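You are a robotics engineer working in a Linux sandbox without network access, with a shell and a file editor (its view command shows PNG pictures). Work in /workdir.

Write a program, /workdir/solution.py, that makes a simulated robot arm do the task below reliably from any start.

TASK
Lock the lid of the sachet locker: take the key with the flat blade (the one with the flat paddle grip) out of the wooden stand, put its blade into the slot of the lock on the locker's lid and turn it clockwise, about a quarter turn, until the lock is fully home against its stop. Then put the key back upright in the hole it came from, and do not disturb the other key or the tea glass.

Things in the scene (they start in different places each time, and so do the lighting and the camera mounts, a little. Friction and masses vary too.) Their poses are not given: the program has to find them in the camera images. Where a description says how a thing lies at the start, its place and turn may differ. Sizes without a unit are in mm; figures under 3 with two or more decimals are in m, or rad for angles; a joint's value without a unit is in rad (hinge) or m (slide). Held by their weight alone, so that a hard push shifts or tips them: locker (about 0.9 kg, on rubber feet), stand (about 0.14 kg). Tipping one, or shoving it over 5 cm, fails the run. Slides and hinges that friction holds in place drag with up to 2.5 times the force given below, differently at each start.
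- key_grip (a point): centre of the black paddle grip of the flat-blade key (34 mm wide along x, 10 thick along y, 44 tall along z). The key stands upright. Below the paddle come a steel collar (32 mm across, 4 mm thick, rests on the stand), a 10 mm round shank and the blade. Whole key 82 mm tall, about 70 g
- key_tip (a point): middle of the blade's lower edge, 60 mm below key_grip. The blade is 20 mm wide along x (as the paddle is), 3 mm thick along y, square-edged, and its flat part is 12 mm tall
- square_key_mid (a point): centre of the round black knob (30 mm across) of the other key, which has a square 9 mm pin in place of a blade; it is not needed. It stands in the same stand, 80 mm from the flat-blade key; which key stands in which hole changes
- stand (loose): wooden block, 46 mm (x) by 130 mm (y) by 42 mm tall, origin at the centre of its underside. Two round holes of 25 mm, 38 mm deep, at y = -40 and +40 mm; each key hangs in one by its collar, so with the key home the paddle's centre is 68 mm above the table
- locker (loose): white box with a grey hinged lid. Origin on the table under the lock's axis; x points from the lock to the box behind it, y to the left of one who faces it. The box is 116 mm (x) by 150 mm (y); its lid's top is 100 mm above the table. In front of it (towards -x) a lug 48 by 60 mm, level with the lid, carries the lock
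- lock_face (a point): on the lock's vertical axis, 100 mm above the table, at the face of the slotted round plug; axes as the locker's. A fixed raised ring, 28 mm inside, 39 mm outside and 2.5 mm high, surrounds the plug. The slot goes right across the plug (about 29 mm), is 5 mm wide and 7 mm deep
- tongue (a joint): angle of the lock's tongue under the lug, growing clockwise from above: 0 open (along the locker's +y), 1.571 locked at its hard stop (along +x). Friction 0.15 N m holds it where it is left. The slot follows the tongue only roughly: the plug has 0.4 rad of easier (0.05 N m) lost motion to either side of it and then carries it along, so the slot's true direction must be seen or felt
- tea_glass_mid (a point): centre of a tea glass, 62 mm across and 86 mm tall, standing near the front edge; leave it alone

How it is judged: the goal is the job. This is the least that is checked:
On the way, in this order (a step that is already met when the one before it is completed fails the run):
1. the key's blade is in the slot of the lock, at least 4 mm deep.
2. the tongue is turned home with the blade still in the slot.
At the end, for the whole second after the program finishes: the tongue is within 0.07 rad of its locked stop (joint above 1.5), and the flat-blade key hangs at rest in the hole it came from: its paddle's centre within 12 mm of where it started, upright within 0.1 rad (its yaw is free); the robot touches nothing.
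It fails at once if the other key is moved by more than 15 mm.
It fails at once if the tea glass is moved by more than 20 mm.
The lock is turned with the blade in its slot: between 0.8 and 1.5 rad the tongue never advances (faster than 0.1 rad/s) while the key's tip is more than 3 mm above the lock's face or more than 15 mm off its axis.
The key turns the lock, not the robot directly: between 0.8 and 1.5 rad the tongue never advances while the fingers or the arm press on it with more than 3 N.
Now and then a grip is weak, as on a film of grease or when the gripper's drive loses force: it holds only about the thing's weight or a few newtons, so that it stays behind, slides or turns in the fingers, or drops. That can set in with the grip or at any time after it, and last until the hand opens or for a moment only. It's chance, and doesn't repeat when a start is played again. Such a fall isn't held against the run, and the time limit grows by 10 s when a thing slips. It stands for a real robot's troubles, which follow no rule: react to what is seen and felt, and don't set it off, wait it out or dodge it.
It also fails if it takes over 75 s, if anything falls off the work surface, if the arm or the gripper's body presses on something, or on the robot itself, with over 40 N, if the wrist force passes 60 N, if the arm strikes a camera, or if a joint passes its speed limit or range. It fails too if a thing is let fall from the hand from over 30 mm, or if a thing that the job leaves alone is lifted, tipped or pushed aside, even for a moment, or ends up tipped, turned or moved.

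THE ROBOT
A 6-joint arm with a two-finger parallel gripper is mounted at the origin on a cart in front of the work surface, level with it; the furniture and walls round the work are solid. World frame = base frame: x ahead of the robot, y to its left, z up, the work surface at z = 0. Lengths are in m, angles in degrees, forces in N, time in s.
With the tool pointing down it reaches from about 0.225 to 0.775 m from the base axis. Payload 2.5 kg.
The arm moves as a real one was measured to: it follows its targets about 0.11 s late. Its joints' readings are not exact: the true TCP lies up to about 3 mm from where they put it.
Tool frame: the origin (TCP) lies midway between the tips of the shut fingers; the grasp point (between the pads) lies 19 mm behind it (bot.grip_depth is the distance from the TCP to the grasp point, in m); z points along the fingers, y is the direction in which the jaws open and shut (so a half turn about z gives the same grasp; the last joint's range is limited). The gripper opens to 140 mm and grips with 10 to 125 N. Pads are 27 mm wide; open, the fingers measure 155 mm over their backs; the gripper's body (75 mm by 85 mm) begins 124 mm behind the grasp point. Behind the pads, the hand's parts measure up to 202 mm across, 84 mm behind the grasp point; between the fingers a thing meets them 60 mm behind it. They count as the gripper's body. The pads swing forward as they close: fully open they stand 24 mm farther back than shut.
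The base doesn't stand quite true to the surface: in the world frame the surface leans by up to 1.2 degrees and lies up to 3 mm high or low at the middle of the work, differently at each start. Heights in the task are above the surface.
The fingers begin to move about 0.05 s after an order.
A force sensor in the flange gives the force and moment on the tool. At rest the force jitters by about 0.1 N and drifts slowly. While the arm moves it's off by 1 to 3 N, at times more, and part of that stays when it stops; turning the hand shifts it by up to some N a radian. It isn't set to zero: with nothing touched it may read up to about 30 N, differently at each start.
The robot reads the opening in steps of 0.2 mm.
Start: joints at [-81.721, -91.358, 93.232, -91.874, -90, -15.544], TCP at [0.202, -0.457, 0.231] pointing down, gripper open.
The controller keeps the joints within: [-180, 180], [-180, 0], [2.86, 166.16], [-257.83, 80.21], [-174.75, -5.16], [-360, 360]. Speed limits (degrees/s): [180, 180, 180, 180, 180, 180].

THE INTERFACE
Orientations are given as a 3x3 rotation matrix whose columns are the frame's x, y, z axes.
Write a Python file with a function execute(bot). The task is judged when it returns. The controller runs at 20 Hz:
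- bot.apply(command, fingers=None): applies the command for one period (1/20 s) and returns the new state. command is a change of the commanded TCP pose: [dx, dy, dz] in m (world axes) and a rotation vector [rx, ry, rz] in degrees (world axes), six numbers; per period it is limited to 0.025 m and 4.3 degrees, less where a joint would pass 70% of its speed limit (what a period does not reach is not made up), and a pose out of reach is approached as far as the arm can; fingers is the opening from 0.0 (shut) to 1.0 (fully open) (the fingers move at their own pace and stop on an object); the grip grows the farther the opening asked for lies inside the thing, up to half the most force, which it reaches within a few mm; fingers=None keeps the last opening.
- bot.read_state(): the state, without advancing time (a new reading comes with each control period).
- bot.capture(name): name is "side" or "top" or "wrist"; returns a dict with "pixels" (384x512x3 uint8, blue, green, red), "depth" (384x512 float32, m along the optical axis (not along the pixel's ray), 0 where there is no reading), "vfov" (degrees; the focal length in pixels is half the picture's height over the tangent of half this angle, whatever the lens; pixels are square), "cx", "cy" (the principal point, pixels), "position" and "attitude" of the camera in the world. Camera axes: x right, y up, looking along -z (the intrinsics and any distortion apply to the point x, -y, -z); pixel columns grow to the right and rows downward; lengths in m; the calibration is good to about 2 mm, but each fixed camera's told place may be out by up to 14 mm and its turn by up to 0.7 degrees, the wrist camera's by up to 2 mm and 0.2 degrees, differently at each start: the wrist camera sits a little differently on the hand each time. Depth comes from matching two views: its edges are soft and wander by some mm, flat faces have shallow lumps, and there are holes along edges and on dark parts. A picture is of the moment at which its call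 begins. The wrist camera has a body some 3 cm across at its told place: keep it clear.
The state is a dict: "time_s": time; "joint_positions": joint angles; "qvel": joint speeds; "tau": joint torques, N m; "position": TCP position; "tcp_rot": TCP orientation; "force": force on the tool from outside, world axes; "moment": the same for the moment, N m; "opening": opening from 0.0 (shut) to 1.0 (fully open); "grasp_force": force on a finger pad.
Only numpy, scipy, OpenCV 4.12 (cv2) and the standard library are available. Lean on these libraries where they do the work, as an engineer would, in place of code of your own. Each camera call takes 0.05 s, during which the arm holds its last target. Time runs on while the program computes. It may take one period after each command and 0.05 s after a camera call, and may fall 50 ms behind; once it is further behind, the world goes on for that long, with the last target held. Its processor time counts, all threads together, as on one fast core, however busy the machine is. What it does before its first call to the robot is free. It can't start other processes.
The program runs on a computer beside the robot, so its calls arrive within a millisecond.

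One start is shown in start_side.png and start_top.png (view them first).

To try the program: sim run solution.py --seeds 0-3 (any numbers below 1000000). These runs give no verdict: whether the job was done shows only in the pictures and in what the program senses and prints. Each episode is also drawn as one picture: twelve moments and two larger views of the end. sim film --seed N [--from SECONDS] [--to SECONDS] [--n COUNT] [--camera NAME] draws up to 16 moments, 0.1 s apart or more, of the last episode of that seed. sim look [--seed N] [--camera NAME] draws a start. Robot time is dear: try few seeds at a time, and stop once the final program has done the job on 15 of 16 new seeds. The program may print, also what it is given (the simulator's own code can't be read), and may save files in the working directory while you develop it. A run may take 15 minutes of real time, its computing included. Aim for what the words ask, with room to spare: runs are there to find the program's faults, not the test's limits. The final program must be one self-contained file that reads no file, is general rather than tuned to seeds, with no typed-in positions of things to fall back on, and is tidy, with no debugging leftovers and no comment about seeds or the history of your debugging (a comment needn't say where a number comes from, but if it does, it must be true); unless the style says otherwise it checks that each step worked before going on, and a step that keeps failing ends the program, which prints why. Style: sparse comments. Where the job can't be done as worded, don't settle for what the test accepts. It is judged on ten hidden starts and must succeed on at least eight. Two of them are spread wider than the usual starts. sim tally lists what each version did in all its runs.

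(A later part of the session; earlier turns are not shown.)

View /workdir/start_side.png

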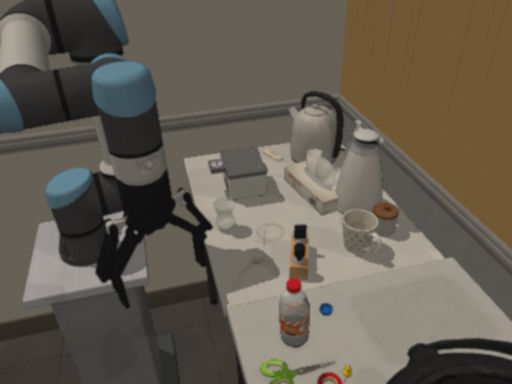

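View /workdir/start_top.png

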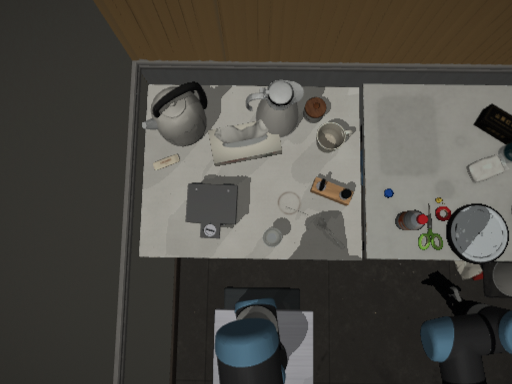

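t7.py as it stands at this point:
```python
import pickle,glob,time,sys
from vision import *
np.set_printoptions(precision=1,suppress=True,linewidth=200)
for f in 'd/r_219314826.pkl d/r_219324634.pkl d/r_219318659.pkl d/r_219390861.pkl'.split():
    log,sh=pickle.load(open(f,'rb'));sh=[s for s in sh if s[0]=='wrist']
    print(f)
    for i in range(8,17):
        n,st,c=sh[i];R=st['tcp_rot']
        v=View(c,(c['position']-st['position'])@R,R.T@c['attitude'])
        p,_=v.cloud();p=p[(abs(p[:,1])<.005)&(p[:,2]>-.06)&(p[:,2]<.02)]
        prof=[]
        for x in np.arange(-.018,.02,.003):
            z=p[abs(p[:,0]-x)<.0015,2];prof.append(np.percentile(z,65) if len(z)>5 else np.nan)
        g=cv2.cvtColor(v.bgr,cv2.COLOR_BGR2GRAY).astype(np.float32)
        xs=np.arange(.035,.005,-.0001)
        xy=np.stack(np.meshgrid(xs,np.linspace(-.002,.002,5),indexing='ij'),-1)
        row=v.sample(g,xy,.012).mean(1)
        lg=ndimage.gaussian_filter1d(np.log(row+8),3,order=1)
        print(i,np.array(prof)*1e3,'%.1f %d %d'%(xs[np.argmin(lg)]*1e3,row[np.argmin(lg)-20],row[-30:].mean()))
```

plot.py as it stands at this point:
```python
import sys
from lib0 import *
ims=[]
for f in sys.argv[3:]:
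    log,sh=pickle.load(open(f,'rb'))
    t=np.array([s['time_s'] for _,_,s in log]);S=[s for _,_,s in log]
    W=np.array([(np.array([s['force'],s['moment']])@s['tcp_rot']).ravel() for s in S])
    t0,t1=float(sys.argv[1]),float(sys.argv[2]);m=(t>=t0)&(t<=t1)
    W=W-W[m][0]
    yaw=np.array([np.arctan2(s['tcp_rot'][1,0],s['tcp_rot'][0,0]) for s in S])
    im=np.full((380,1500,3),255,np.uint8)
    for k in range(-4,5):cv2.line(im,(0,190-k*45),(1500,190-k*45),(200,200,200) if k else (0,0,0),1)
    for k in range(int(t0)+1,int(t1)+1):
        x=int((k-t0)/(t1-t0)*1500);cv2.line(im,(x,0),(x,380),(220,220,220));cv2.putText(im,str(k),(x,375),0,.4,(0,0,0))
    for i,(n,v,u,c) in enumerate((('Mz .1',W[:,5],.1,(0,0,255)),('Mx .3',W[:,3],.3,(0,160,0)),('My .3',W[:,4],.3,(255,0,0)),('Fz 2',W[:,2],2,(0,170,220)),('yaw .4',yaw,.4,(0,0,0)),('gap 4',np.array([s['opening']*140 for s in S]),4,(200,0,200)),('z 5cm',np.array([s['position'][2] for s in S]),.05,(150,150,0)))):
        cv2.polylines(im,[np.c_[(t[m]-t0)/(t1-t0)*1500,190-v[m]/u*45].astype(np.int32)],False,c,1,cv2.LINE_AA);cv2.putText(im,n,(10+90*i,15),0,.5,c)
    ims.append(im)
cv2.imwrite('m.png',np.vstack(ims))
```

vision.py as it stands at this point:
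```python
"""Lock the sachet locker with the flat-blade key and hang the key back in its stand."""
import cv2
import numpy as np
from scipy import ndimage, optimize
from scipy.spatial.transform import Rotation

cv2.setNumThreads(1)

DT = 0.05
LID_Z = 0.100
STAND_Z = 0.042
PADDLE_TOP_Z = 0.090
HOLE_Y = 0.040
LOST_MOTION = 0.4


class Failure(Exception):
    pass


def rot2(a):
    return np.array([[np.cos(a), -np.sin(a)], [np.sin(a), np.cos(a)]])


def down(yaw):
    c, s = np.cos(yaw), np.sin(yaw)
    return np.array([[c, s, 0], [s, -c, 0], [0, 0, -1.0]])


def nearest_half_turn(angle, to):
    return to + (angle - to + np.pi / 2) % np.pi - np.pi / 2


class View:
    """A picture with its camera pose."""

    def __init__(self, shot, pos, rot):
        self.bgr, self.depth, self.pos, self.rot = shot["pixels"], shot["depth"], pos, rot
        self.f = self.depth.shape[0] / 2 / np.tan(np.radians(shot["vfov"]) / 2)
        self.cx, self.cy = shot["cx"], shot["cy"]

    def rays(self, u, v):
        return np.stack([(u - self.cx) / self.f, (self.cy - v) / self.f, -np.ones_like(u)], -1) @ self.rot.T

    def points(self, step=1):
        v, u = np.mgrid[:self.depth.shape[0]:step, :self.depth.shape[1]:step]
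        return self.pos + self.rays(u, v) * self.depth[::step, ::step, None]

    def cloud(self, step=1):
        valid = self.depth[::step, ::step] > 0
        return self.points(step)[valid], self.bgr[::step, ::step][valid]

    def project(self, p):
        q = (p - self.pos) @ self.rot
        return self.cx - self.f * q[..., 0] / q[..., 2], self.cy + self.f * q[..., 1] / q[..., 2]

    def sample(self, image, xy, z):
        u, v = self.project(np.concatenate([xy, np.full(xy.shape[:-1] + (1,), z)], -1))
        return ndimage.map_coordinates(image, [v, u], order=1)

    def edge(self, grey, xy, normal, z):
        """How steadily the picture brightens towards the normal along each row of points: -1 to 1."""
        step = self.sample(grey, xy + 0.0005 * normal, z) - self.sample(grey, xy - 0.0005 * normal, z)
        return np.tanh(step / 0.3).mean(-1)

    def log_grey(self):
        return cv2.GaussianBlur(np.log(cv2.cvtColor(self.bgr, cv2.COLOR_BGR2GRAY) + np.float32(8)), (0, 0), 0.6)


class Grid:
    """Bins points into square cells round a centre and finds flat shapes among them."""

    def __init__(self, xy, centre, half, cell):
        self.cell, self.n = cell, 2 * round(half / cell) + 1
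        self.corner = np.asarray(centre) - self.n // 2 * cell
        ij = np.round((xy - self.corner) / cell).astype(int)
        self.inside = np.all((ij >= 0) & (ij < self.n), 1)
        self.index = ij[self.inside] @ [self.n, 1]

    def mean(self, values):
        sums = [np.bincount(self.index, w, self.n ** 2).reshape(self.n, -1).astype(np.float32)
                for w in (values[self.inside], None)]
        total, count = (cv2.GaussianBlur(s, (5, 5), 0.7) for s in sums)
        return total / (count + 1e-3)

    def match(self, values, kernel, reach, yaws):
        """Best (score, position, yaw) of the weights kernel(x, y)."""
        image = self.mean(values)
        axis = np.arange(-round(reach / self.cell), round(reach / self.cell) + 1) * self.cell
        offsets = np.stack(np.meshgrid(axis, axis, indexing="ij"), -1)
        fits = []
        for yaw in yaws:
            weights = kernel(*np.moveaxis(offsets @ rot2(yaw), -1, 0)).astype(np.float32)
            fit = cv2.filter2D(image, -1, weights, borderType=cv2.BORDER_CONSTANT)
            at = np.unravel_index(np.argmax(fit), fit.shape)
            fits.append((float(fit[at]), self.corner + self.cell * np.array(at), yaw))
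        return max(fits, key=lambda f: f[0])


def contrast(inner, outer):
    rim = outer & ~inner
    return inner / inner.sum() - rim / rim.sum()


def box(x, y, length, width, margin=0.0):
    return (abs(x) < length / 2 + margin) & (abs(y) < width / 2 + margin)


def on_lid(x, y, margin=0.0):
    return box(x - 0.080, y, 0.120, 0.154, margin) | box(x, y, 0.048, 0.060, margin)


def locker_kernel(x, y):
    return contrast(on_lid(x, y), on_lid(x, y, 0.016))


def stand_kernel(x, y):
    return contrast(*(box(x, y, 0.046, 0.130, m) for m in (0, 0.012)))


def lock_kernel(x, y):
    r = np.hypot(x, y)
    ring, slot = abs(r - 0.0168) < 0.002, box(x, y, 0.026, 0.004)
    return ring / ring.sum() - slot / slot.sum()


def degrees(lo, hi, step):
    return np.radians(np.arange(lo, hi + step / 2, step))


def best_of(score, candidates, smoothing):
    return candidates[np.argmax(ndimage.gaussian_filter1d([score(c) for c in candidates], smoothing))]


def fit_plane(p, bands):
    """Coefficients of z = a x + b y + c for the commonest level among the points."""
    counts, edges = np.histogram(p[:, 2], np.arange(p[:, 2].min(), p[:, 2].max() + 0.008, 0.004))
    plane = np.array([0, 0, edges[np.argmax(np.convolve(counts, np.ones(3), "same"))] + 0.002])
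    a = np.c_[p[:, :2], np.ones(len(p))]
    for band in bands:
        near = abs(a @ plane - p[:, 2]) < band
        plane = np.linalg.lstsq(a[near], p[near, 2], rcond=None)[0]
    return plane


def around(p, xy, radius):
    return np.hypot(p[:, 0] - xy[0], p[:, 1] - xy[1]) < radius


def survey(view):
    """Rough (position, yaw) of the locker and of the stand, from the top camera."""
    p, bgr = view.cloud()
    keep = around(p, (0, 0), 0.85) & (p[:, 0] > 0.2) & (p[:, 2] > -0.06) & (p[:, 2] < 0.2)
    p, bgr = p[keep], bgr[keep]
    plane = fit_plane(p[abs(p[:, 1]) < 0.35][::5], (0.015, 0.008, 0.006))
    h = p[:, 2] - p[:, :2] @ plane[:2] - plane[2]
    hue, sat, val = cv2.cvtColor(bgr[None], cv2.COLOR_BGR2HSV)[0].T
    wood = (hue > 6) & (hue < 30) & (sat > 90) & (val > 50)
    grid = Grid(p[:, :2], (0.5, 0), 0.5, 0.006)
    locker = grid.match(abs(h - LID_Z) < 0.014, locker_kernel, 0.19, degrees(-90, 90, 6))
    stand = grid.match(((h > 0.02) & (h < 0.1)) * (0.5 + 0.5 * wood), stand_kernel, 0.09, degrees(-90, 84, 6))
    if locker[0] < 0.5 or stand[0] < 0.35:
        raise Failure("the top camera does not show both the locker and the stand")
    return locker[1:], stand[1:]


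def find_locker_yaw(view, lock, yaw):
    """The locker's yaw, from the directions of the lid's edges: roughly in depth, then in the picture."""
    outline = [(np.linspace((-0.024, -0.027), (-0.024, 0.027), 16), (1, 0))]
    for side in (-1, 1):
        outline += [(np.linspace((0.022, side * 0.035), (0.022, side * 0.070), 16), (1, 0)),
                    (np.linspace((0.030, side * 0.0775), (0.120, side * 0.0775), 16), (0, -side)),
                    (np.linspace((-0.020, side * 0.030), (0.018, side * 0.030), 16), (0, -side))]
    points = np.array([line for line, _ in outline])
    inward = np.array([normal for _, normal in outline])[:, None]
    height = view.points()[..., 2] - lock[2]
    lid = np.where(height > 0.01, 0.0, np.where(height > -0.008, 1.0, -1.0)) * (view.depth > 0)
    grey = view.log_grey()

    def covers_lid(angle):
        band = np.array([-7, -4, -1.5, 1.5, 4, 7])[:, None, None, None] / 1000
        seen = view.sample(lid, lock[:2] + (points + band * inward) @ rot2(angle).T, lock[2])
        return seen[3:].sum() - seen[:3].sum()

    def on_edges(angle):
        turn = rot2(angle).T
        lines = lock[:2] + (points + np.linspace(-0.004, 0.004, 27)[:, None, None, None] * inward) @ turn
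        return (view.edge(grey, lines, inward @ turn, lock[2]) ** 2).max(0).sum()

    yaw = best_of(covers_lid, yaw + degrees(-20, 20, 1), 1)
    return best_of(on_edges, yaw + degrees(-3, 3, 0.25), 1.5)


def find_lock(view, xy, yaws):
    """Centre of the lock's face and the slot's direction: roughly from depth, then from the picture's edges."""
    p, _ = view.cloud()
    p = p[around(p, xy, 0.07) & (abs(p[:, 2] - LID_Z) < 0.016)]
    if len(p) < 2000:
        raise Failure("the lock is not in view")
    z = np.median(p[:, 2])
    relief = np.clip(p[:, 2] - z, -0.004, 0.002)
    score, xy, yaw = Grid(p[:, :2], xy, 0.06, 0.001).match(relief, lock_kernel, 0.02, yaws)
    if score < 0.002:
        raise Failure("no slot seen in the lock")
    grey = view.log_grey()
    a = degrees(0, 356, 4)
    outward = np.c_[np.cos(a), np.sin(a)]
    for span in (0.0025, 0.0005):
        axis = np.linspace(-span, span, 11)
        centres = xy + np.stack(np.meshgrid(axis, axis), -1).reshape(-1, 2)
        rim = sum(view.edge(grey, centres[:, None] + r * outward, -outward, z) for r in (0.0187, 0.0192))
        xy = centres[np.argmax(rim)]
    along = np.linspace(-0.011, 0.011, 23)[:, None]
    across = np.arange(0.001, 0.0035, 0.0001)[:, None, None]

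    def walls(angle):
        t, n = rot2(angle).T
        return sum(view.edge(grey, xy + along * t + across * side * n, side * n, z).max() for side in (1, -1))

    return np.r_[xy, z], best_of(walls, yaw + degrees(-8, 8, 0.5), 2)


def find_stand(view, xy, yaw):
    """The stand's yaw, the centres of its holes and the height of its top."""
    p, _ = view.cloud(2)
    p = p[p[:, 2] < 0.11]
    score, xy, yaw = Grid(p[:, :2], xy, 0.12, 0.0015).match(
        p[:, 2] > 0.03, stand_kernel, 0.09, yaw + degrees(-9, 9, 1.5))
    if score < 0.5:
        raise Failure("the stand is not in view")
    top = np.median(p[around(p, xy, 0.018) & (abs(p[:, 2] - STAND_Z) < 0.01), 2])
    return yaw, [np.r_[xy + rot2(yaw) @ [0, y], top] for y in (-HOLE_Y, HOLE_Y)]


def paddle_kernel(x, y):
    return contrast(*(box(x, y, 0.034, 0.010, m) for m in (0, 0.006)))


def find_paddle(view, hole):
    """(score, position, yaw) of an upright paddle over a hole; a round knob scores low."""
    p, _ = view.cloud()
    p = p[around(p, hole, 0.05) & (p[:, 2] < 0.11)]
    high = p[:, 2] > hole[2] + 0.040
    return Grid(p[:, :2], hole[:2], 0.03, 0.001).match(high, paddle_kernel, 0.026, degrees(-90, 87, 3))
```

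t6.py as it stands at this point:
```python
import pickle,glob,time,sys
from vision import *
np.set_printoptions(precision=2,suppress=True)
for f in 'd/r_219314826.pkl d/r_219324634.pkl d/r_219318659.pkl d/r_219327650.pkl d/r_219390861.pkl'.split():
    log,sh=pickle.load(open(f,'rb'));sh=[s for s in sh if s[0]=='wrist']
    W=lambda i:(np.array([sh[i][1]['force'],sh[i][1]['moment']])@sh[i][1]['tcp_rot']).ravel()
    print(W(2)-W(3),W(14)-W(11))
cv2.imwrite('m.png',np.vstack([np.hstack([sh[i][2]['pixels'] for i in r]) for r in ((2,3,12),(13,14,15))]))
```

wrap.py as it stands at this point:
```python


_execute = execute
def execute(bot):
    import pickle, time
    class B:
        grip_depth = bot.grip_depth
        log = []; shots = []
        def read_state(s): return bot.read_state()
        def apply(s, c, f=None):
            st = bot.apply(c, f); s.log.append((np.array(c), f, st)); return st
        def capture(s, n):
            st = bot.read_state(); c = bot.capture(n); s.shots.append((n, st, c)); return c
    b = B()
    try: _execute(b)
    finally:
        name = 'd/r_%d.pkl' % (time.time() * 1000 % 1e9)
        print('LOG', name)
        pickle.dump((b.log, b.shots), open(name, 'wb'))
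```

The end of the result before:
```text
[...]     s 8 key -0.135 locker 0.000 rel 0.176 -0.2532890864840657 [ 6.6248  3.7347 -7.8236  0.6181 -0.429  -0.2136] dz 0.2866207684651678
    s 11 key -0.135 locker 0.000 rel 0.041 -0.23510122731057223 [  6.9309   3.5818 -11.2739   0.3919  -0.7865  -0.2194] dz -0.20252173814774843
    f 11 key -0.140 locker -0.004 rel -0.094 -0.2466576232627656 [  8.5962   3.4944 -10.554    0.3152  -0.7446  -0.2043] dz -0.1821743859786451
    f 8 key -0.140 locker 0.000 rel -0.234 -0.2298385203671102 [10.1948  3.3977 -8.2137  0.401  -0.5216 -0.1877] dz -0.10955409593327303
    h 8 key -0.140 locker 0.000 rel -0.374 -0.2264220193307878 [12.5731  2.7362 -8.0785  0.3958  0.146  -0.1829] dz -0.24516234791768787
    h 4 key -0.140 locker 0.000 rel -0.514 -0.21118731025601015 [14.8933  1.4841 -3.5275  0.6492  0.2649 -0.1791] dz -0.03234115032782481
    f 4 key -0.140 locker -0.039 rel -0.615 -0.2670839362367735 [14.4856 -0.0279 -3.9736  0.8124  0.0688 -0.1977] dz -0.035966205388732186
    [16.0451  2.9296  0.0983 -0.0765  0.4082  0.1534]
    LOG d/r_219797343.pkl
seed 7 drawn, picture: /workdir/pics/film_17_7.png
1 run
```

```bash
cd /workdir; python3 - <<'E'
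s=open('vision.py').read()
s=s.replace('''PADDLE_TOP_Z = 0.090
HOLE_Y = 0.040
LOST_MOTION = 0.4
''','''HOLE_Y = 0.040
SLOT_DEPTH = 0.007
KEY_LENGTH = 0.082
BELOW_COLLAR = 0.034  # key tip to the collar's underside
GRIP_HEIGHT = 0.050  # key tip to the TCP in the usual grip
CARRY_Z = 0.135  # height of the key's tip on the way
SLOT_HOME = -0.4  # slot direction from the locker's x with the tongue home and the lost motion taken up
HAND_HOME = SLOT_HOME - 0.19  # the same for the hand: the blade has play in the slot
''')
s=s.replace('''class Failure(Exception):
    pass
''','''class Failure(Exception):
    """The job cannot go on."""


class KeyLost(Exception):
    """The key has left the fingers."""
''')
s=s.replace('''def down(yaw):
    c, s = np.cos(yaw), np.sin(yaw)
    return np.array([[c, s, 0], [s, -c, 0], [0, 0, -1.0]])
''','''def hand(yaw, pitch=0.0):
    """Tool pointing down with its x along yaw, then pitched about the jaws' axis."""
    return Rotation.from_euler("ZXY", [yaw, np.pi, pitch]).as_matrix()
''')
a=s.index('def paddle_kernel')
s=s[:a]+'''def paddle_kernel(x, y):
    return contrast(box(x, y, 0.034, 0.010), box(x, y, 0.034, 0.010, 0.006))


def find_paddle(view, tip):
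    """(score, position, yaw) of the paddle of a key standing with its tip near here; a round knob scores low."""
    p, _ = view.cloud()
    p = p[around(p, tip, 0.055) & (p[:, 2] < tip[2] + KEY_LENGTH + 0.012)]
    high = p[:, 2] > tip[2] + KEY_LENGTH - 0.009
    return Grid(p[:, :2], tip[:2], 0.04, 0.001).match(high, paddle_kernel, 0.026, degrees(-90, 87, 3))


def find_held_paddle(view):
    """In a view in the tool's frame: x of the paddle's corner ahead of the pads, and z of its top face."""
    p, _ = view.cloud()
    top = p[box(p[:, 0] - 0.0105, p[:, 1], 0.006, 0.008) & (p[:, 2] > -0.06), 2]
    if len(top) < 10:
        return None
    top = np.percentile(top, 70)
    xs = np.arange(0.004, 0.036, 0.0001)
    strip = np.stack(np.meshgrid(xs, np.linspace(-0.002, 0.002, 7), indexing="ij"), -1)
    shade = view.sample(view.log_grey(), strip, top + 0.044).mean(1)
    start = max(np.argmax(shade > np.median(shade[:60]) + 0.6) - 10, 0)
    return np.array([xs[start + np.argmax(np.gradient(shade)[start:start + 20])], top])
'''
s=s.replace("return yaw, [np.r_[xy + rot2(yaw) @ [0, y], top] for y","return yaw, [np.r_[xy + rot2(yaw) @ [0, y], top] for y")
open('vision.py','w').write(s)
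E
cat > t7.py <<'E'
import pickle,glob,time,sys
from vision import *
np.set_printoptions(precision=1,suppress=True,linewidth=200)
print(hand(.3,.0).round(2)*10,hand(0,.3)*10)
for f in 'd/r_219314826.pkl d/r_219324634.pkl d/r_219318659.pkl d/r_219327650.pkl d/r_219390861.pkl'.split():
    log,sh=pickle.load(open(f,'rb'));top=sh[0][2];sh=[s for s in sh if s[0]=='wrist']
    o=[]
    for i in range(8,17):
        n,st,c=sh[i];R=st['tcp_rot']
        v=View(c,(c['position']-st['position'])@R,R.T@c['attitude'])
        o.append(find_held_paddle(v))
    print(np.array(o).T*1e3)
    g=[s['grasp_force'] for _,_,s in log if s['opening']<.06];print(min(g),max(g))
    p,_=View(top,top['position'],top['attitude']).cloud();p=p[(p[:,0]>.45)&(p[:,0]<.88)&(abs(p[:,1])<.35)]
    print([(z,round(np.sort(p[p[:,2]>z,0])[5],3)) for z in (.12,.16,.2,.24) ],p[:,2].max())
E
python3 t7.py
```

```text
[[  9.6   3.    0. ]
 [  3.   -9.6  -0. ]
 [  0.    0.  -10. ]] [[  9.6   0.    3. ]
 [  0.  -10.   -0. ]
 [  3.    0.   -9.6]]
[[ 16.8  16.6  12.   34.   16.7  16.7  16.8  16.7  16.8]
 [-32.3 -31.4  39.5  37.5 -31.5 -31.5 -32.1 -31.7 -32. ]]
61.65324568748474 62.57211685180664
[(0.12, np.float64(0.697)), (0.16, np.float64(0.71)), (0.2, np.float64(0.732)), (0.24, np.float64(0.76))] 0.26156590825376647
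[[ 18.   17.   10.5  32.9  17.4  17.3  17.4  17.2  17.7]
 [-32.2 -31.8  69.5  42.7 -32.3 -31.8 -32.2 -31.1 -31.7]]
61.594133377075195 62.50305891036987
[(0.12, np.float64(0.693)), (0.16, np.float64(0.71)), (0.2, np.float64(0.74)), (0.24, np.float64(0.771))] 0.24444095942470723
[[ 18.5  18.9   4.9   4.   18.4  19.   19.1  11.5  31.5]
 [-31.9 -31.1  75.3  44.4 -31.6 -31.4 -32.    3.3  40.2]]
61.55845642089844 62.78005599975586
[(0.12, np.float64(0.696)), (0.16, np.float64(0.708)), (0.2, np.float64(0.742)), (0.24, np.float64(0.766))] 0.24867756494841964
[[ 17.4  17.3   5.9   9.8  17.2  17.1  17.3  17.2  17.3]
 [-32.2 -31.8  56.7  33.7 -31.3 -30.9 -31.7 -31.  -31.5]]
62.045170068740845 62.836936712265015
[(0.12, np.float64(0.696)), (0.16, np.float64(0.708)), (0.2, np.float64(0.739)), (0.24, np.float64(0.765))] 0.25633291398621094
[[ 18.5  18.5  18.3  18.4  18.5  18.5  18.5  18.4  18.2]
 [-31.9 -31.7 -31.  -31.5 -32.1 -32.1 -32.  -31.4 -31.6]]
61.59416913986206 62.53213047981262
[(0.12, np.float64(0.692)), (0.16, np.float64(0.703)), (0.2, np.float64(0.738)), (0.24, np.float64(0.755))] 0.2605971922003001
```

```bash
cd /workdir; sed -i 's/0.006, 0.008) & (p\[:, 2\] > -0.06), 2\]/0.006, 0.008) \& (p[:, 2] > -0.06) \& (p[:, 2] < 0), 2]/' vision.py; python3 t7.py | grep -A1 '^\[\[ 1'
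cat > motion.py <<'E'


class Arm:
    """Moves and senses in a work frame whose plane z = 0 is the table, once levelled."""

    def __init__(self, bot):
        self.bot = bot
        self.state = bot.read_state()
        self.axes, self.origin = np.eye(3), np.zeros(3)
        self.p, self.r = self.state["position"].copy(), self.state["tcp_rot"].copy()
        self.yaw, self.pitch = np.arctan2(self.r[1, 0], self.r[0, 0]), 0.0
        self.mount_error = np.zeros(3)
        self.push_zero = 0.0
        self.holding = False

    def level(self, plane):
        normal = np.r_[-plane[:2], 1] / np.linalg.norm(np.r_[plane[:2], 1])
        self.axes = Rotation.from_rotvec(np.cross([0, 0, 1], normal)).as_matrix()
        self.origin = np.array([0, 0, plane[2]])
        self.p, self.r = self.tcp, self.tcp_rot
        self.step()

    @property
    def tcp(self):
        return (self.state["position"] - self.origin) @ self.axes

    @property
    def tcp_rot(self):
        return self.axes.T @ self.state["tcp_rot"]

    @property
    def gap(self):
        return self.state["opening"] * FULL_GAP

    @property
    def push(self):
        """How hard the hand presses down, since the last tare."""
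        return self.state["force"] @ self.axes[:, 2] - self.push_zero

    def look(self, camera="wrist", from_tool=False):
        shot = self.bot.capture(camera)
        pos, rot = (shot["position"] - self.origin) @ self.axes, self.axes.T @ shot["attitude"]
        if camera == "wrist":
            pos = pos + self.tcp_rot @ self.mount_error
        if from_tool:
            pos, rot = (pos - self.tcp) @ self.tcp_rot, self.tcp_rot.T @ rot
        return View(shot, pos, rot)

    def step(self, p=None, gap=None):
        p, r = self.p if p is None else np.array(p), hand(self.yaw, self.pitch)
        turn = Rotation.from_matrix(r @ self.r.T).as_rotvec(degrees=True)
        command = np.r_[self.axes @ (p - self.p), self.axes @ turn]
        self.state = self.bot.apply(command, None if gap is None else gap / FULL_GAP)
        self.p, self.r = p, r
        if self.holding and self.gap < 0.004:
            self.holding = False
            raise KeyLost

    def wait(self, seconds, gap=None):
        for _ in range(round(seconds / DT)):
            self.step(gap=gap)

    def tare(self):
        readings = []
        for _ in range(3):
            self.step()
            readings.append(self.push)
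        self.push_zero += np.mean(readings)

    def move(self, p, yaw=None, pitch=None, speed=0.3, gap=None):
        start = np.r_[self.p, self.yaw, self.pitch]
        change = np.r_[p, self.yaw if yaw is None else yaw, self.pitch if pitch is None else pitch] - start
        length, angle = np.linalg.norm(change[:3]), np.linalg.norm(change[3:])
        n = int(max(1.5 * length / speed, 1.5 * angle / 1.3, np.sqrt(6 * length / 1.2)) / DT) + 1
        for k in np.arange(1, n + 1) / n:
            pose = start + k * k * (3 - 2 * k) * change
            self.yaw, self.pitch = pose[3:]
            self.step(pose[:3], gap)

    def settle(self):
        """Comes to rest in free space and makes up whatever the controller cut from the commands."""
        for _ in range(4):
            self.wait(0.3)
            twist = Rotation.from_matrix(self.r @ self.tcp_rot.T).magnitude()
            if np.linalg.norm(self.p - self.tcp) < 0.001 and twist < 0.01:
                return
            target, self.p, self.r = self.p, self.tcp, self.tcp_rot
            self.step(target)
        raise Failure("the arm does not reach its target")

    def lower(self, distance, speed, limit=2.5):
        """Goes down by the distance, or stops at a touch. Returns whether it touched."""
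        goal = self.p[2] - distance
        while self.p[2] > goal:
            self.step(np.r_[self.p[:2], max(goal, self.p[2] - speed * DT)])
            if self.push > limit:
                self.step(np.r_[self.p[:2], self.tcp[2]])
                return True
        return False

    def grip(self):
        self.wait(0.4, gap=0.0)
        self.holding = self.gap > 0.004

    def release(self, gap):
        self.holding = False
        self.wait(0.3, gap=gap)
E
cat > job.py <<'E'


class Job:
    def __init__(self, bot):
        self.arm = Arm(bot)
        self.lock = self.slot = self.locker_yaw = None
        self.home = self.home_yaw = None  # where the key's tip hangs in the stand
        self.tip_in_hand, self.tilt_in_hand = None, 0.0
        self.first_grip = None
        self.locked = False

    def run(self):
        arm = self.arm
        locker, stand = survey(arm.look("top"))
        arm.move(arm.p + [0, 0, 0.02], gap=0.08)
        self.level_over(stand[0])
        self.measure_lock(*locker)
        self.choose_key(*stand)
        for attempt in range(4):
            try:
                if attempt:
                    self.recover_key()
                else:
                    self.take_key(self.home, self.home_yaw)
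                if not self.locked:
                    self.lock_lid()
                self.hang_key()
                return
            except KeyLost:
                print("The key slipped out of the fingers.")
        raise Failure("the key keeps slipping out of the fingers")

    def view_of(self, point, z, yaw=0.0, gap=None):
        """Looks at a point from a TCP height of z, with the fingers out of the way."""
        self.arm.move(np.r_[point[:2] - rot2(yaw) @ [0.045, 0], z], yaw, 0.0, gap=gap)
        self.arm.settle()
        return self.arm.look()

    def level_over(self, xy):
        p, _ = self.view_of(xy, 0.2).cloud(3)
        self.arm.level(fit_plane(p[(abs(p[:, 2]) < 0.03) & around(p, xy, 0.2)], (0.006, 0.003, 0.002)))

    def read_lock(self, view, xy):
        """Updates the lock's position, the locker's yaw and the slot's direction."""
        self.lock, slot = find_lock(view, xy, degrees(0, 174, 6))
        self.locker_yaw = find_locker_yaw(view, self.lock, self.locker_yaw)
        self.slot = nearest_half_turn(slot, self.locker_yaw + 1.0)

    def measure_lock(self, xy, yaw):
        """Seeing the lock from two turns of the wrist also gives the camera's sideways error on the hand."""
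        arm = self.arm
        self.locker_yaw = yaw
        self.read_lock(self.view_of(xy, 0.17), xy)
        above, seen = self.lock + [0, 0, 0.04], []
        for yaw in (self.slot - np.pi / 2, self.slot):
            arm.move(above, yaw)
            arm.settle()
            self.read_lock(arm.look(), above[:2])
            seen.append((self.lock, arm.r))
        (first, r0), (second, r1) = seen
        arm.mount_error[:2] = np.linalg.solve((r1 - r0)[:2, :2], (first - second)[:2])
        if np.linalg.norm(arm.mount_error) > 0.006:
            raise Failure("two views of the lock disagree")
        self.lock = second + r1 @ arm.mount_error

    def choose_key(self, xy, yaw):
        view = self.view_of(xy, 0.14)
        tips = [hole - [0, 0, BELOW_COLLAR] for hole in find_holes(view, xy, yaw)]
        (score, xy, self.home_yaw), tip = max(((find_paddle(view, t), t) for t in tips), key=lambda f: f[0][0])
        if score < PADDLE_SCORE:
            raise Failure("no flat paddle seen in the stand")
        self.home = np.r_[xy, tip[2]]

    def move_tip(self, tip, yaw=None, speed=0.3):
        """Moves the held key, upright, to have its tip here."""
        yaw = self.arm.yaw if yaw is None else yaw
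        self.arm.move(tip - hand(yaw, -self.tilt_in_hand) @ self.tip_in_hand, yaw, -self.tilt_in_hand, speed)

    @property
    def tip(self):
        return self.arm.p + self.arm.r @ self.tip_in_hand

    def grip_firm(self):
        return 0.006 < self.arm.gap < 0.0095 and self.arm.state["grasp_force"] > 40

    def see_paddle(self):
        seen = find_held_paddle(self.arm.look(from_tool=True))
        if seen is None:
            raise KeyLost
        return seen

    def check_grip(self):
        """Updates the key's pose in the hand. Returns whether the grip is still as it was taken."""
        (corner, top), (corner0, top0) = self.see_paddle(), self.first_grip
        moved = abs(corner - corner0) > 0.001 or abs(top - top0) > 0.002
        if moved:
            pivot = top / 2
            self.tilt_in_hand = np.arctan2(corner - corner0, top + 0.044 - pivot)
            along = np.array([np.sin(self.tilt_in_hand), 0, np.cos(self.tilt_in_hand)])
            slide = top - top0 + 0.0105 * along[0]
            self.tip_in_hand = np.array([corner0 - 0.017, 0, pivot]) + (GRIP_HEIGHT + slide - pivot) * along
            print(f"The key has moved in the fingers: {slide * 1000:.0f} mm, {self.tilt_in_hand:.2f} rad.")
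        return not moved and self.grip_firm()

    def close_on_key(self):
        self.arm.grip()
        if not self.arm.holding:
            raise KeyLost
        self.first_grip = self.see_paddle()
        self.tip_in_hand, self.tilt_in_hand = np.array([self.first_grip[0] - 0.017, 0, GRIP_HEIGHT]), 0.0

    def regrip(self, tip):
        """Takes a new grip while the key stands with its tip here, the fingers staying close round it."""
        self.arm.release(0.014)
        self.arm.move(tip + [0, 0, GRIP_HEIGHT], pitch=0.0, speed=0.06)
        self.arm.wait(0.2)
        self.close_on_key()

    def lift_out(self, tip, trial):
        """Lifts the key, first by a trial distance from which it can be set down and gripped anew."""
        for _ in range(4):
            if self.grip_firm():
                self.move_tip(np.r_[self.tip[:2], tip[2] + trial], speed=0.05)
                self.arm.wait(0.15)
                if self.check_grip():
                    self.move_tip(np.r_[self.tip[:2], CARRY_Z], speed=0.2)
                    return
                self.arm.tare()
                self.arm.lower(self.tip[2] - tip[2], 0.01)
            print("The grip is weak: gripping again.")
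            self.regrip(tip)
        raise Failure("no firm grip on the key")

    def take_key(self, tip, yaw, gap=0.045, trial=0.01):
        arm = self.arm
        arm.move(tip + [0, 0, KEY_LENGTH + 0.02], yaw, 0.0, gap=gap)
        arm.settle()
        arm.tare()
        if arm.lower(KEY_LENGTH + 0.02 - GRIP_HEIGHT, 0.06, limit=6):
            raise Failure("the fingers meet something on the way down to the key")
        arm.wait(0.2)
        self.close_on_key()
        if tip is self.home:
            self.home = np.r_[self.tip[:2], tip[2]]
        self.lift_out(tip, trial)

    def lock_lid(self):
        for _ in range(3):
            self.insert_blade()
            self.turn_home()
            self.lift_out(self.lock - [0, 0, SLOT_DEPTH], 0.004)
            self.check_lock()
            if self.locked:
                return
        raise Failure("the lock does not come home")

    def check_lock(self):
        view = self.view_of(self.lock, max(self.arm.p[2], CARRY_Z + GRIP_HEIGHT), self.arm.yaw)
        self.read_lock(view, self.lock[:2])
        short = self.slot - self.locker_yaw - SLOT_HOME
        print(f"The slot stands {short:.3f} rad short of home.")
        self.locked = short < 0.03

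    def insert_blade(self):
        arm = self.arm
        self.move_tip(np.r_[self.lock[:2], CARRY_Z], self.slot)
        for miss in np.array([(0, 0), (0, 0), (0, 1.3), (0, -1.3), (4, 0), (-4, 0), (0, 2.6), (0, -2.6)]) / 1000:
            arm.wait(0.15)
            intact = self.check_grip()
            clear = 0.004 if intact else 0.008
            self.move_tip(self.lock + np.r_[rot2(self.slot) @ miss, clear], speed=0.1)
            arm.settle()
            arm.tare()
            arm.lower(clear + SLOT_DEPTH + 0.004, 0.006)
            arm.wait(0.1)
            intact = self.check_grip()
            if self.tip[2] < self.lock[2] - 0.0045:
                if not intact:
                    self.regrip(self.lock - [0, 0, SLOT_DEPTH])
                return
            print("The blade missed the slot.")
            self.move_tip(np.r_[self.tip[:2], self.lock[2] + 0.008], speed=0.1)
        raise Failure("the blade does not go into the slot")

    def twist(self, angle, rate, press):
        """Turns the key about its tip while pressing it on the slot's floor; angle 0 only builds the force."""
        arm, tip = self.arm, self.tip
        floor = self.lock[2] - SLOT_DEPTH
        n = int(np.ceil(abs(angle) / rate / DT))
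        for change in [angle / max(n, 1)] * n + [0.0] * (2 if n else 8):
            arm.yaw += change
            tip[2] = np.clip(tip[2] + np.clip(3e-5 * (arm.push - press), -2e-4, 2e-4), floor - 0.003, floor + 0.002)
            arm.step(tip - hand(arm.yaw, arm.pitch) @ self.tip_in_hand)

    def turn_home(self):
        """A stiff lock would drag the locker round, so the key presses it down and the camera watches it."""
        arm, start_yaw = self.arm, self.locker_yaw
        press, stiff = 8.0, False
        self.twist(0, 1, press)
        for _ in range(30):
            to_go = arm.yaw - self.locker_yaw - HAND_HOME
            if to_go < -0.005:
                self.twist(0.1, 0.8, 0.0)
                return
            if stiff:
                # Short blows: the locker's inertia holds it where its feet do not.
                self.twist(0.15, 1.4, press)
                self.twist(-0.15 - min(to_go + 0.04, 0.12), 1.4, press)
            else:
                self.twist(-min(to_go + 0.04, 0.25), 0.8 if to_go > 0.21 else 0.4, press)
            before, self.locker_yaw = self.locker_yaw, find_locker_yaw(arm.look(), self.lock, self.locker_yaw)
            if abs(self.locker_yaw - start_yaw) > 0.4:
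                raise Failure("the locker turns with the key")
            if before - self.locker_yaw > 0.05:
                press, stiff = 11.0, True
            if not self.grip_firm() or (arm.push < press / 2 and not self.check_grip()):
                print("The grip is weak: gripping again.")
                self.twist(0.1, 0.8, 1.0)
                self.regrip(self.lock - [0, 0, SLOT_DEPTH])
                self.twist(0, 1, press)
        raise Failure("the key does not turn the lock")

    def hang_key(self):
        arm, mouth = self.arm, self.home + [0, 0, BELOW_COLLAR]
        self.move_tip(np.r_[self.home[:2], CARRY_Z], self.home_yaw)
        for miss in (0, 0, 0.003, -0.003, 0.006, -0.006):
            arm.wait(0.15)
            clear = 0.003 if self.check_grip() else 0.007
            self.move_tip(mouth + np.r_[rot2(arm.yaw) @ [miss, 0], clear], speed=0.15)
            arm.settle()
            arm.tare()
            if not (arm.lower(2 * clear, 0.007) or arm.lower(BELOW_COLLAR - 2 * clear, 0.03, limit=4)):
                arm.lower(2 * clear, 0.007)
            if self.tip[2] < self.home[2] + 0.008:
                break
            print("The blade missed the hole.")
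            self.move_tip(np.r_[self.tip[:2], mouth[2] + 0.01], speed=0.1)
        else:
            raise Failure("the key does not go into its hole")
        arm.release(0.04)
        arm.move(np.r_[arm.p[:2], 0.125], speed=0.2)
        score, xy, _ = find_paddle(self.view_of(self.home, 0.13, arm.yaw), self.home)
        if score < PADDLE_SCORE or np.linalg.norm(xy - self.home[:2]) > 0.008:
            raise KeyLost

    def recover_key(self):
        raise Failure("lost")


def execute(bot):
    try:
        Job(bot).run()
        print("The lid is locked and the key is back in its hole.")
    except Failure as reason:
        print("Stopped:", reason)
E
python3 - <<'E'
s=open('vision.py').read()
s=s.replace("DT = 0.05\n","DT = 0.05\nFULL_GAP = 0.140\n").replace("SLOT_HOME = -0.4 ","PADDLE_SCORE = 0.58\nSLOT_HOME = -0.4 ",1)
s=s.replace('''def find_stand(view, xy, yaw):
    """The stand's yaw, the centres of its holes and the height of its top."""''','''def find_holes(view, xy, yaw):
    """The mouths of the stand's two holes."""''').replace("return yaw, [np.r_[xy + rot2","return [np.r_[xy + rot2").replace("yaw + degrees(-9, 9, 1.5))\n    if score < 0.5","yaw + degrees(-14, 14, 2))\n    if score < 0.5")
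open('vision.py','w').write(s)
E
cat > mk.sh <<'E'
cat vision.py motion.py job.py > solution.py; cat solution.py wrap.py > dev.py
E
sh mk.sh; sim run dev.py --seeds 7-11
```

```text
[[ 16.8  16.8  16.8  16.8  16.8  16.8  16.8  16.8  16.9]
 [-32.3 -31.9 -32.1 -32.1 -32.  -32.1 -32.3 -32.3 -32.5]]
--
[[ 18.   17.1  17.4  17.5  17.5  17.4  17.4  17.4  17.9]
 [-32.2 -32.1 -32.3 -32.8 -32.5 -32.2 -32.3 -32.2 -32. ]]
--
[[ 18.5  19.   18.4  18.5  18.5  19.1  19.1  18.5  19. ]
 [-31.9 -31.5 -31.7 -32.1 -31.7 -31.9 -32.3 -31.8 -31.8]]
--
[[ 17.4  17.1  17.4  17.4  17.3  17.3  17.3  17.4  17.3]
 [-32.3 -32.2 -32.  -32.  -31.9 -31.9 -31.9 -32.  -31.9]]
--
[[ 18.5  18.5  18.5  18.5  18.5  18.5  18.5  18.6  18.3]
 [-31.9 -32.  -31.8 -31.9 -32.1 -32.1 -32.1 -32.3 -32.1]]
seed 7: ran (37.34 s, 1.09 s of it while the program computed)
  peaks (forces smoothed over 0.04 s; joint_speed as a share of its limit): {'wrist_N': 7.12, 'joint_speed': 0.41}
  printed:
    The slot stands 0.003 rad short of home.
    The lid is locked and the key is back in its hole.
    LOG d/r_220153492.pkl
seed 8: ran (37.63 s, 1.18 s of it while the program computed)
  peaks (forces smoothed over 0.04 s; joint_speed as a share of its limit): {'wrist_N': 8.48, 'joint_speed': 0.4}
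  printed:
    The slot stands -0.001 rad short of home.
    The lid is locked and the key is back in its hole.
    LOG d/r_220169999.pkl
seed 9: ran (35.73 s, 1.02 s of it while the program computed)
  peaks (forces smoothed over 0.04 s; joint_speed as a share of its limit): {'wrist_N': 9.48, 'joint_speed': 0.4}
  printed:
    The slot stands -0.006 rad short of home.
    The lid is locked and the key is back in its hole.
    LOG d/r_220168694.pkl
seed 10: ran (35.37 s, 1.07 s of it while the program computed)
  peaks (forces smoothed over 0.04 s; joint_speed as a share of its limit): {'wrist_N': 8.42, 'joint_speed': 0.41}
  printed:
    The slot stands -0.010 rad short of home.
    The lid is locked and the key is back in its hole.
    LOG d/r_220155512.pkl
seed 11: ran (35.13 s, 1.27 s of it while the program computed)
  peaks (forces smoothed over 0.04 s; joint_speed as a share of its limit): {'wrist_N': 8.35, 'joint_speed': 0.46}
  printed:
    The slot stands -0.006 rad short of home.
    The lid is locked and the key is back in its hole.
    LOG d/r_220258444.pkl
seed 7 drawn, picture: /workdir/pics/film_22_7.png
seed 8 drawn, picture: /workdir/pics/film_22_8.png
seed 9 drawn, picture: /workdir/pics/film_22_9.png
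seed 10 drawn, picture: /workdir/pics/film_22_10.png
seed 11 drawn, picture: /workdir/pics/film_22_11.png
5 run
```

```bash
cd /workdir; cat > rev.py <<'E'
import sys,pickle,io,contextlib
from solution import *
V=lambda c:View(c,c['position'],c['attitude'])
def rect(v,c,z,half=.075,n=220):
    g=np.linspace(half,-half,n);xy=np.stack(np.meshgrid(g,g,indexing='ij'),-1)+c[:2]
    return (255*(np.dstack([v.sample(v.bgr[...,k].astype(np.float32),xy,z) for k in range(3)])/255)**.7).astype(np.uint8)
rows=[]
for f in sys.argv[1:]:
    log,sh=pickle.load(open(f,'rb'));sh=[s for s in sh if s[0]=='wrist']
    L=sh[2][1]['position']-[0,0,.04];S=sh[4][1]['position']+[.045,0,0]
    after=[s for s in sh[5:] if s[1]['opening']<.07 and .035<np.linalg.norm(s[1]['position'][:2]-L[:2])<.06 and s[1]['position'][2]>.17][-1]
    z=L[2]-.058
    t=np.hstack([rect(V(sh[1][2]),L+[.02,0,0],L[2]),rect(V(after[2]),L+[.02,0,0],L[2]),rect(V(sh[4][2]),S,z,.09),rect(V(sh[-1][2]),S,z,.09)])
    cv2.putText(t,f[-10:-4],(3,14),0,.45,(0,0,255));rows.append(t)
if len(rows)%2:rows.append(rows[0]*0)
cv2.imwrite('m.png',np.vstack([np.hstack(rows[i:i+2]) for i in range(0,len(rows),2)]))
E
python3 rev.py d/r_220153492.pkl d/r_220169999.pkl d/r_220168694.pkl d/r_220155512.pkl d/r_220258444.pkl; cp m.png m2.png; python3 plot.py 10 37 d/r_220153492.pkl d/r_220169999.pkl d/r_220168694.pkl
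```

View /workdir/m2.png

View /workdir/m.png

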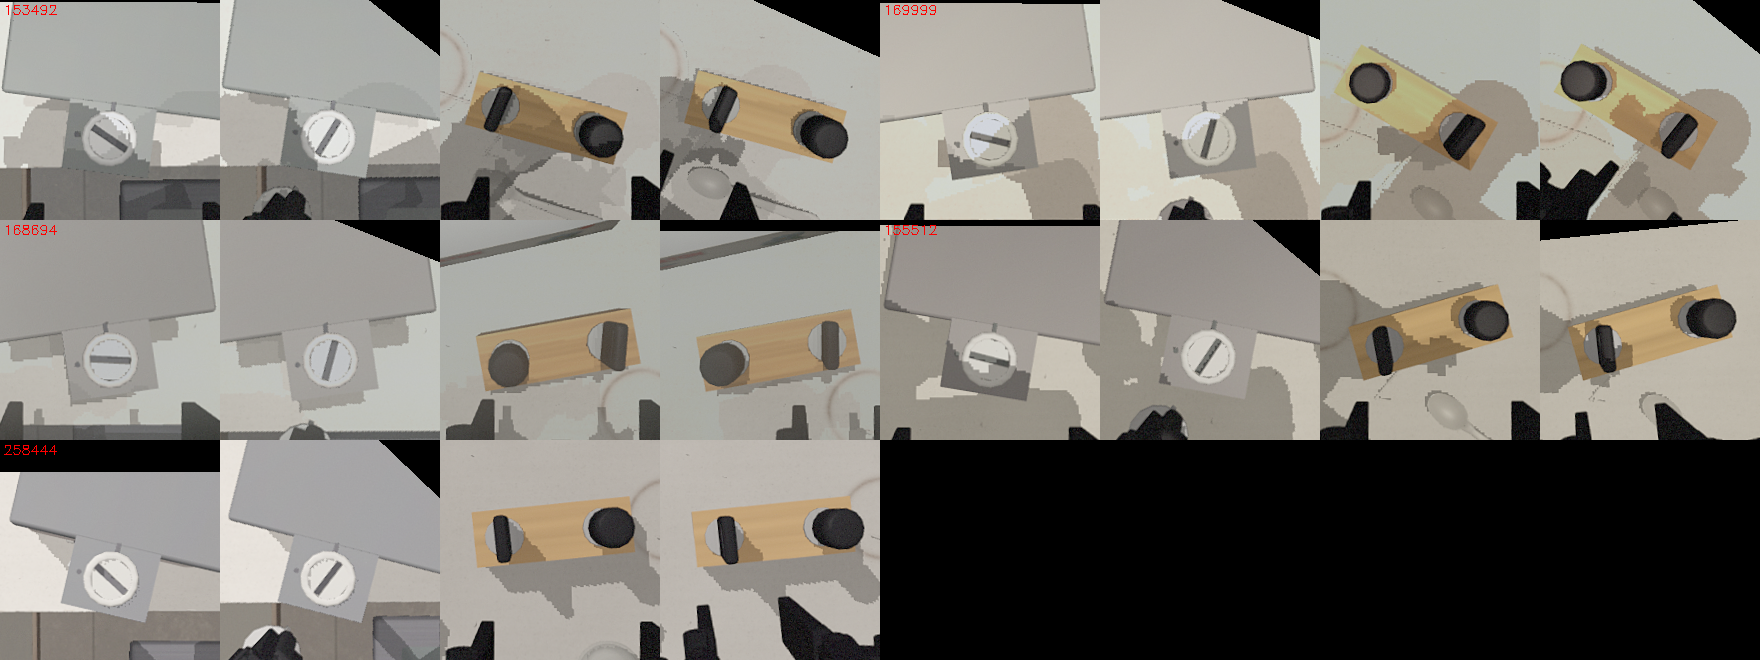

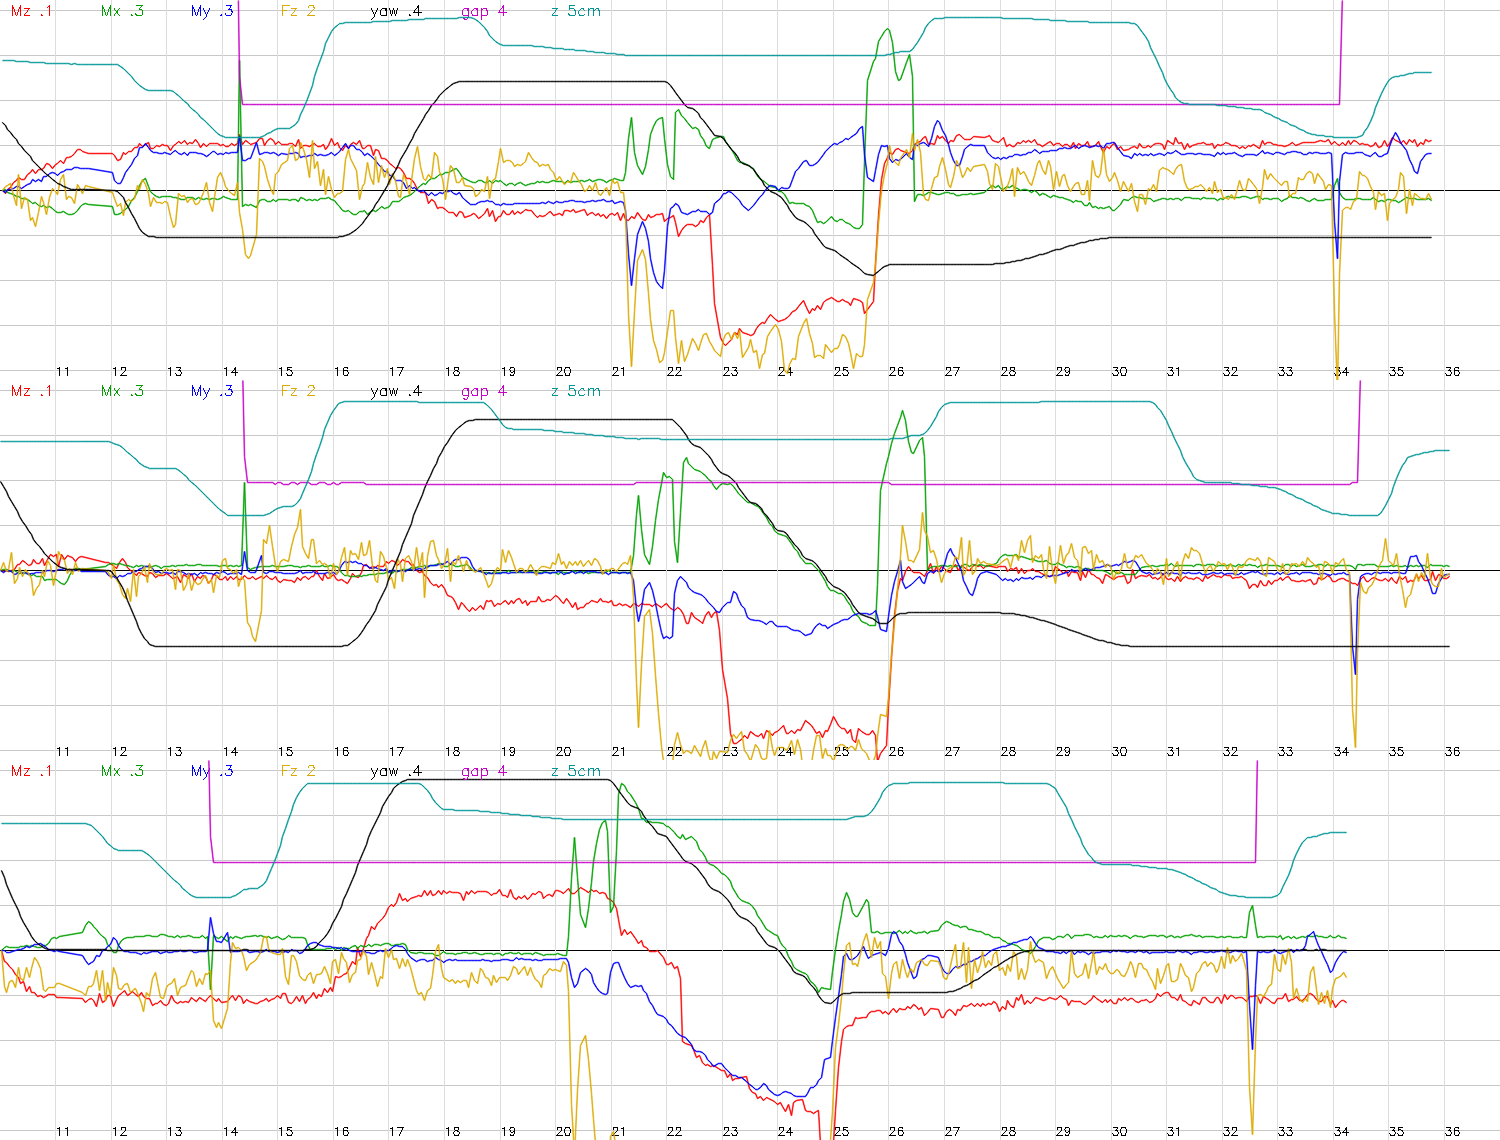

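```bash
cd /workdir; python3 - <<'E'
s=open('vision.py').read()
a=s.index("    shade = view.sample")
s=s[:a]+'''    shade = view.sample(view.grey(), strip, top + 0.044).mean(1)
    dark = np.median(shade[:60])
    start = np.argmax(shade > dark + 25)
    half = (dark + shade[start:start + 12].max()) / 2
    return np.array([xs[np.argmax(shade > max(half, dark + 20))], top])
'''
s=s.replace('''    def log_grey(self):
        return cv2.GaussianBlur(np.log(cv2.cvtColor(self.bgr, cv2.COLOR_BGR2GRAY) + np.float32(8)), (0, 0), 0.6)
''','''    def grey(self):
        return cv2.GaussianBlur(cv2.cvtColor(self.bgr, cv2.COLOR_BGR2GRAY).astype(np.float32), (0, 0), 0.6)
''').replace("view.log_grey()","view.grey()")
s=s.replace('''        step = self.sample(grey, xy + 0.0005 * normal, z) - self.sample(grey, xy - 0.0005 * normal, z)
        return np.tanh(step / 0.3).mean(-1)''','''        ahead, behind = (self.sample(grey, xy + side * 0.0005 * normal, z) + 8 for side in (1, -1))
        return np.tanh(np.log(ahead / behind) / 0.3).mean(-1)''')
open('vision.py','w').write(s)
E
cat > t7.py <<'E'
import pickle,glob,time,sys
from vision import *
np.set_printoptions(precision=1,suppress=True,linewidth=200)
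for f in sorted(glob.glob('d/r_*')):
    log,sh=pickle.load(open(f,'rb'));sh=[s for s in sh if s[0]=='wrist' and s[1]['grasp_force']>30]
    o=[]
    for n,st,c in sh[:18]:
        R=st['tcp_rot']
        v=View(c,(c['position']-st['position'])@R,R.T@c['attitude'])
        o.append(find_held_paddle(v))
    o=np.array(o)*1e3;print(o[0],(o-o[0]).min(0),(o-o[0]).max(0))
E
python3 t7.py
cat > wrap.py <<'E'


_execute = execute
def execute(bot):
    import pickle, time
    FAULTS = []
    class B:
        grip_depth = bot.grip_depth
        log = []; shots = []; want = None; t0 = None; active = None; left = 0; faults = list(FAULTS)
        def read_state(s): return bot.read_state()
        def apply(s, c, f=None):
            st = bot.read_state()
            if f is not None: s.want = f
            if s.t0 is None and s.want == 0: s.t0 = st['time_s']
            if s.faults and s.t0 is not None and s.left == 0 and s.want == 0 and st['time_s'] - s.t0 > s.faults[0][0]:
                _, s.active, s.left = s.faults.pop(0); print('FAULT at', st['time_s'], st['position'])
            if s.left and s.want > 0: s.left = 0
            if s.left: s.left -= 1; g = s.active / 140
            else: g = s.want
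            st = bot.apply(c, g); s.log.append((np.array(c), g, st)); return st
        def capture(s, n):
            st = bot.read_state(); c = bot.capture(n); s.shots.append((n, st, c)); return c
    b = B()
    try: _execute(b)
    finally:
        name = 'd/r_%d.pkl' % (time.time() * 1000 % 1e9)
        print('LOG', name)
        pickle.dump((b.log, b.shots), open(name, 'wb'))
E
cat > inj.sh <<'E'
# usage: inj.sh seeds 'faults'
sh mk.sh; sed "s/FAULTS = \[\]/FAULTS = $2/" dev.py > inj.py; sim run inj.py --seeds $1 | grep -v drawn
E
cp job.py job_main.py
python3 - <<'E'
s=open('job.py').read()
s=s.replace('''        raise Failure("lost")''','''        p=self.arm.tcp;self.arm.wait(.6,gap=.1)
        self.view_of(p,.22);self.view_of(p,.22,1.);self.arm.look('top');self.arm.look('side')
        raise Failure("lost")''')
open('job.py','w').write(s)
E
sh inj.sh 12-14 '[(2.6,13,4)]'
```

```text
[ 15.2 -31.8] [ 0.  -0.1] [0.2 0.3]
[ 17.  -32.3] [ 0.  -0.3] [0.2 0.3]
[ 18.9 -31.9] [ 0.  -0.4] [0.3 0.4]
[ 17.6 -32.2] [ 0.  -0.6] [0.2 0.2]
[ 17.6 -32.3] [-0.1  0. ] [0.1 0.4]
[ 18.8 -31.9] [-0.1 -0.4] [0.  0.1]
[ 17.3 -32.5] [-0.1  0. ] [0.  0.6]
[ 17.6 -32.2] [ 0.  -0.1] [0.1 0. ]
[ 17.7 -32.2] [-0.2 -0.5] [0.  0.5]
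[ 17.6 -32.1] [-0.2 -0.3] [0.  0.3]
[ 16.6 -31.8] [-0.2 -0.8] [0.  0.4]
[ 15.3 -32. ] [-0.1 -0.1] [0.1 0.4]
[ 16.3 -32. ] [-0.1 -0.4] [0.1 0.2]
[ 14.  -30.9] [-0.2 -0.2] [0.3 0.3]
seed 12: ran (21.59 s, 0.89 s of it while the program computed)
  peaks (forces smoothed over 0.04 s; joint_speed as a share of its limit): {'wrist_N': 3.95, 'joint_speed': 0.43}
  printed:
    FAULT at 16.1917 [0.49859882 0.10188646 0.18815119]
    The key slipped out of the fingers.
    Stopped: lost
    LOG d/r_220430424.pkl
seed 13: ran (20.92 s, 1.07 s of it while the program computed)
  peaks (forces smoothed over 0.04 s; joint_speed as a share of its limit): {'wrist_N': 4.56, 'joint_speed': 0.43}
  printed:
    FAULT at 15.5167 [0.46701391 0.12329592 0.18923437]
    The key slipped out of the fingers.
    Stopped: lost
    LOG d/r_220437615.pkl
seed 14: ran (20.57 s, 0.92 s of it while the program computed)
  peaks (forces smoothed over 0.04 s; joint_speed as a share of its limit): {'wrist_N': 3.92, 'joint_speed': 0.43}
  printed:
    FAULT at 15.425 [0.47593085 0.06809625 0.18428563]
    The key slipped out of the fingers.
    Stopped: lost
    LOG d/r_220432030.pkl
3 run
```

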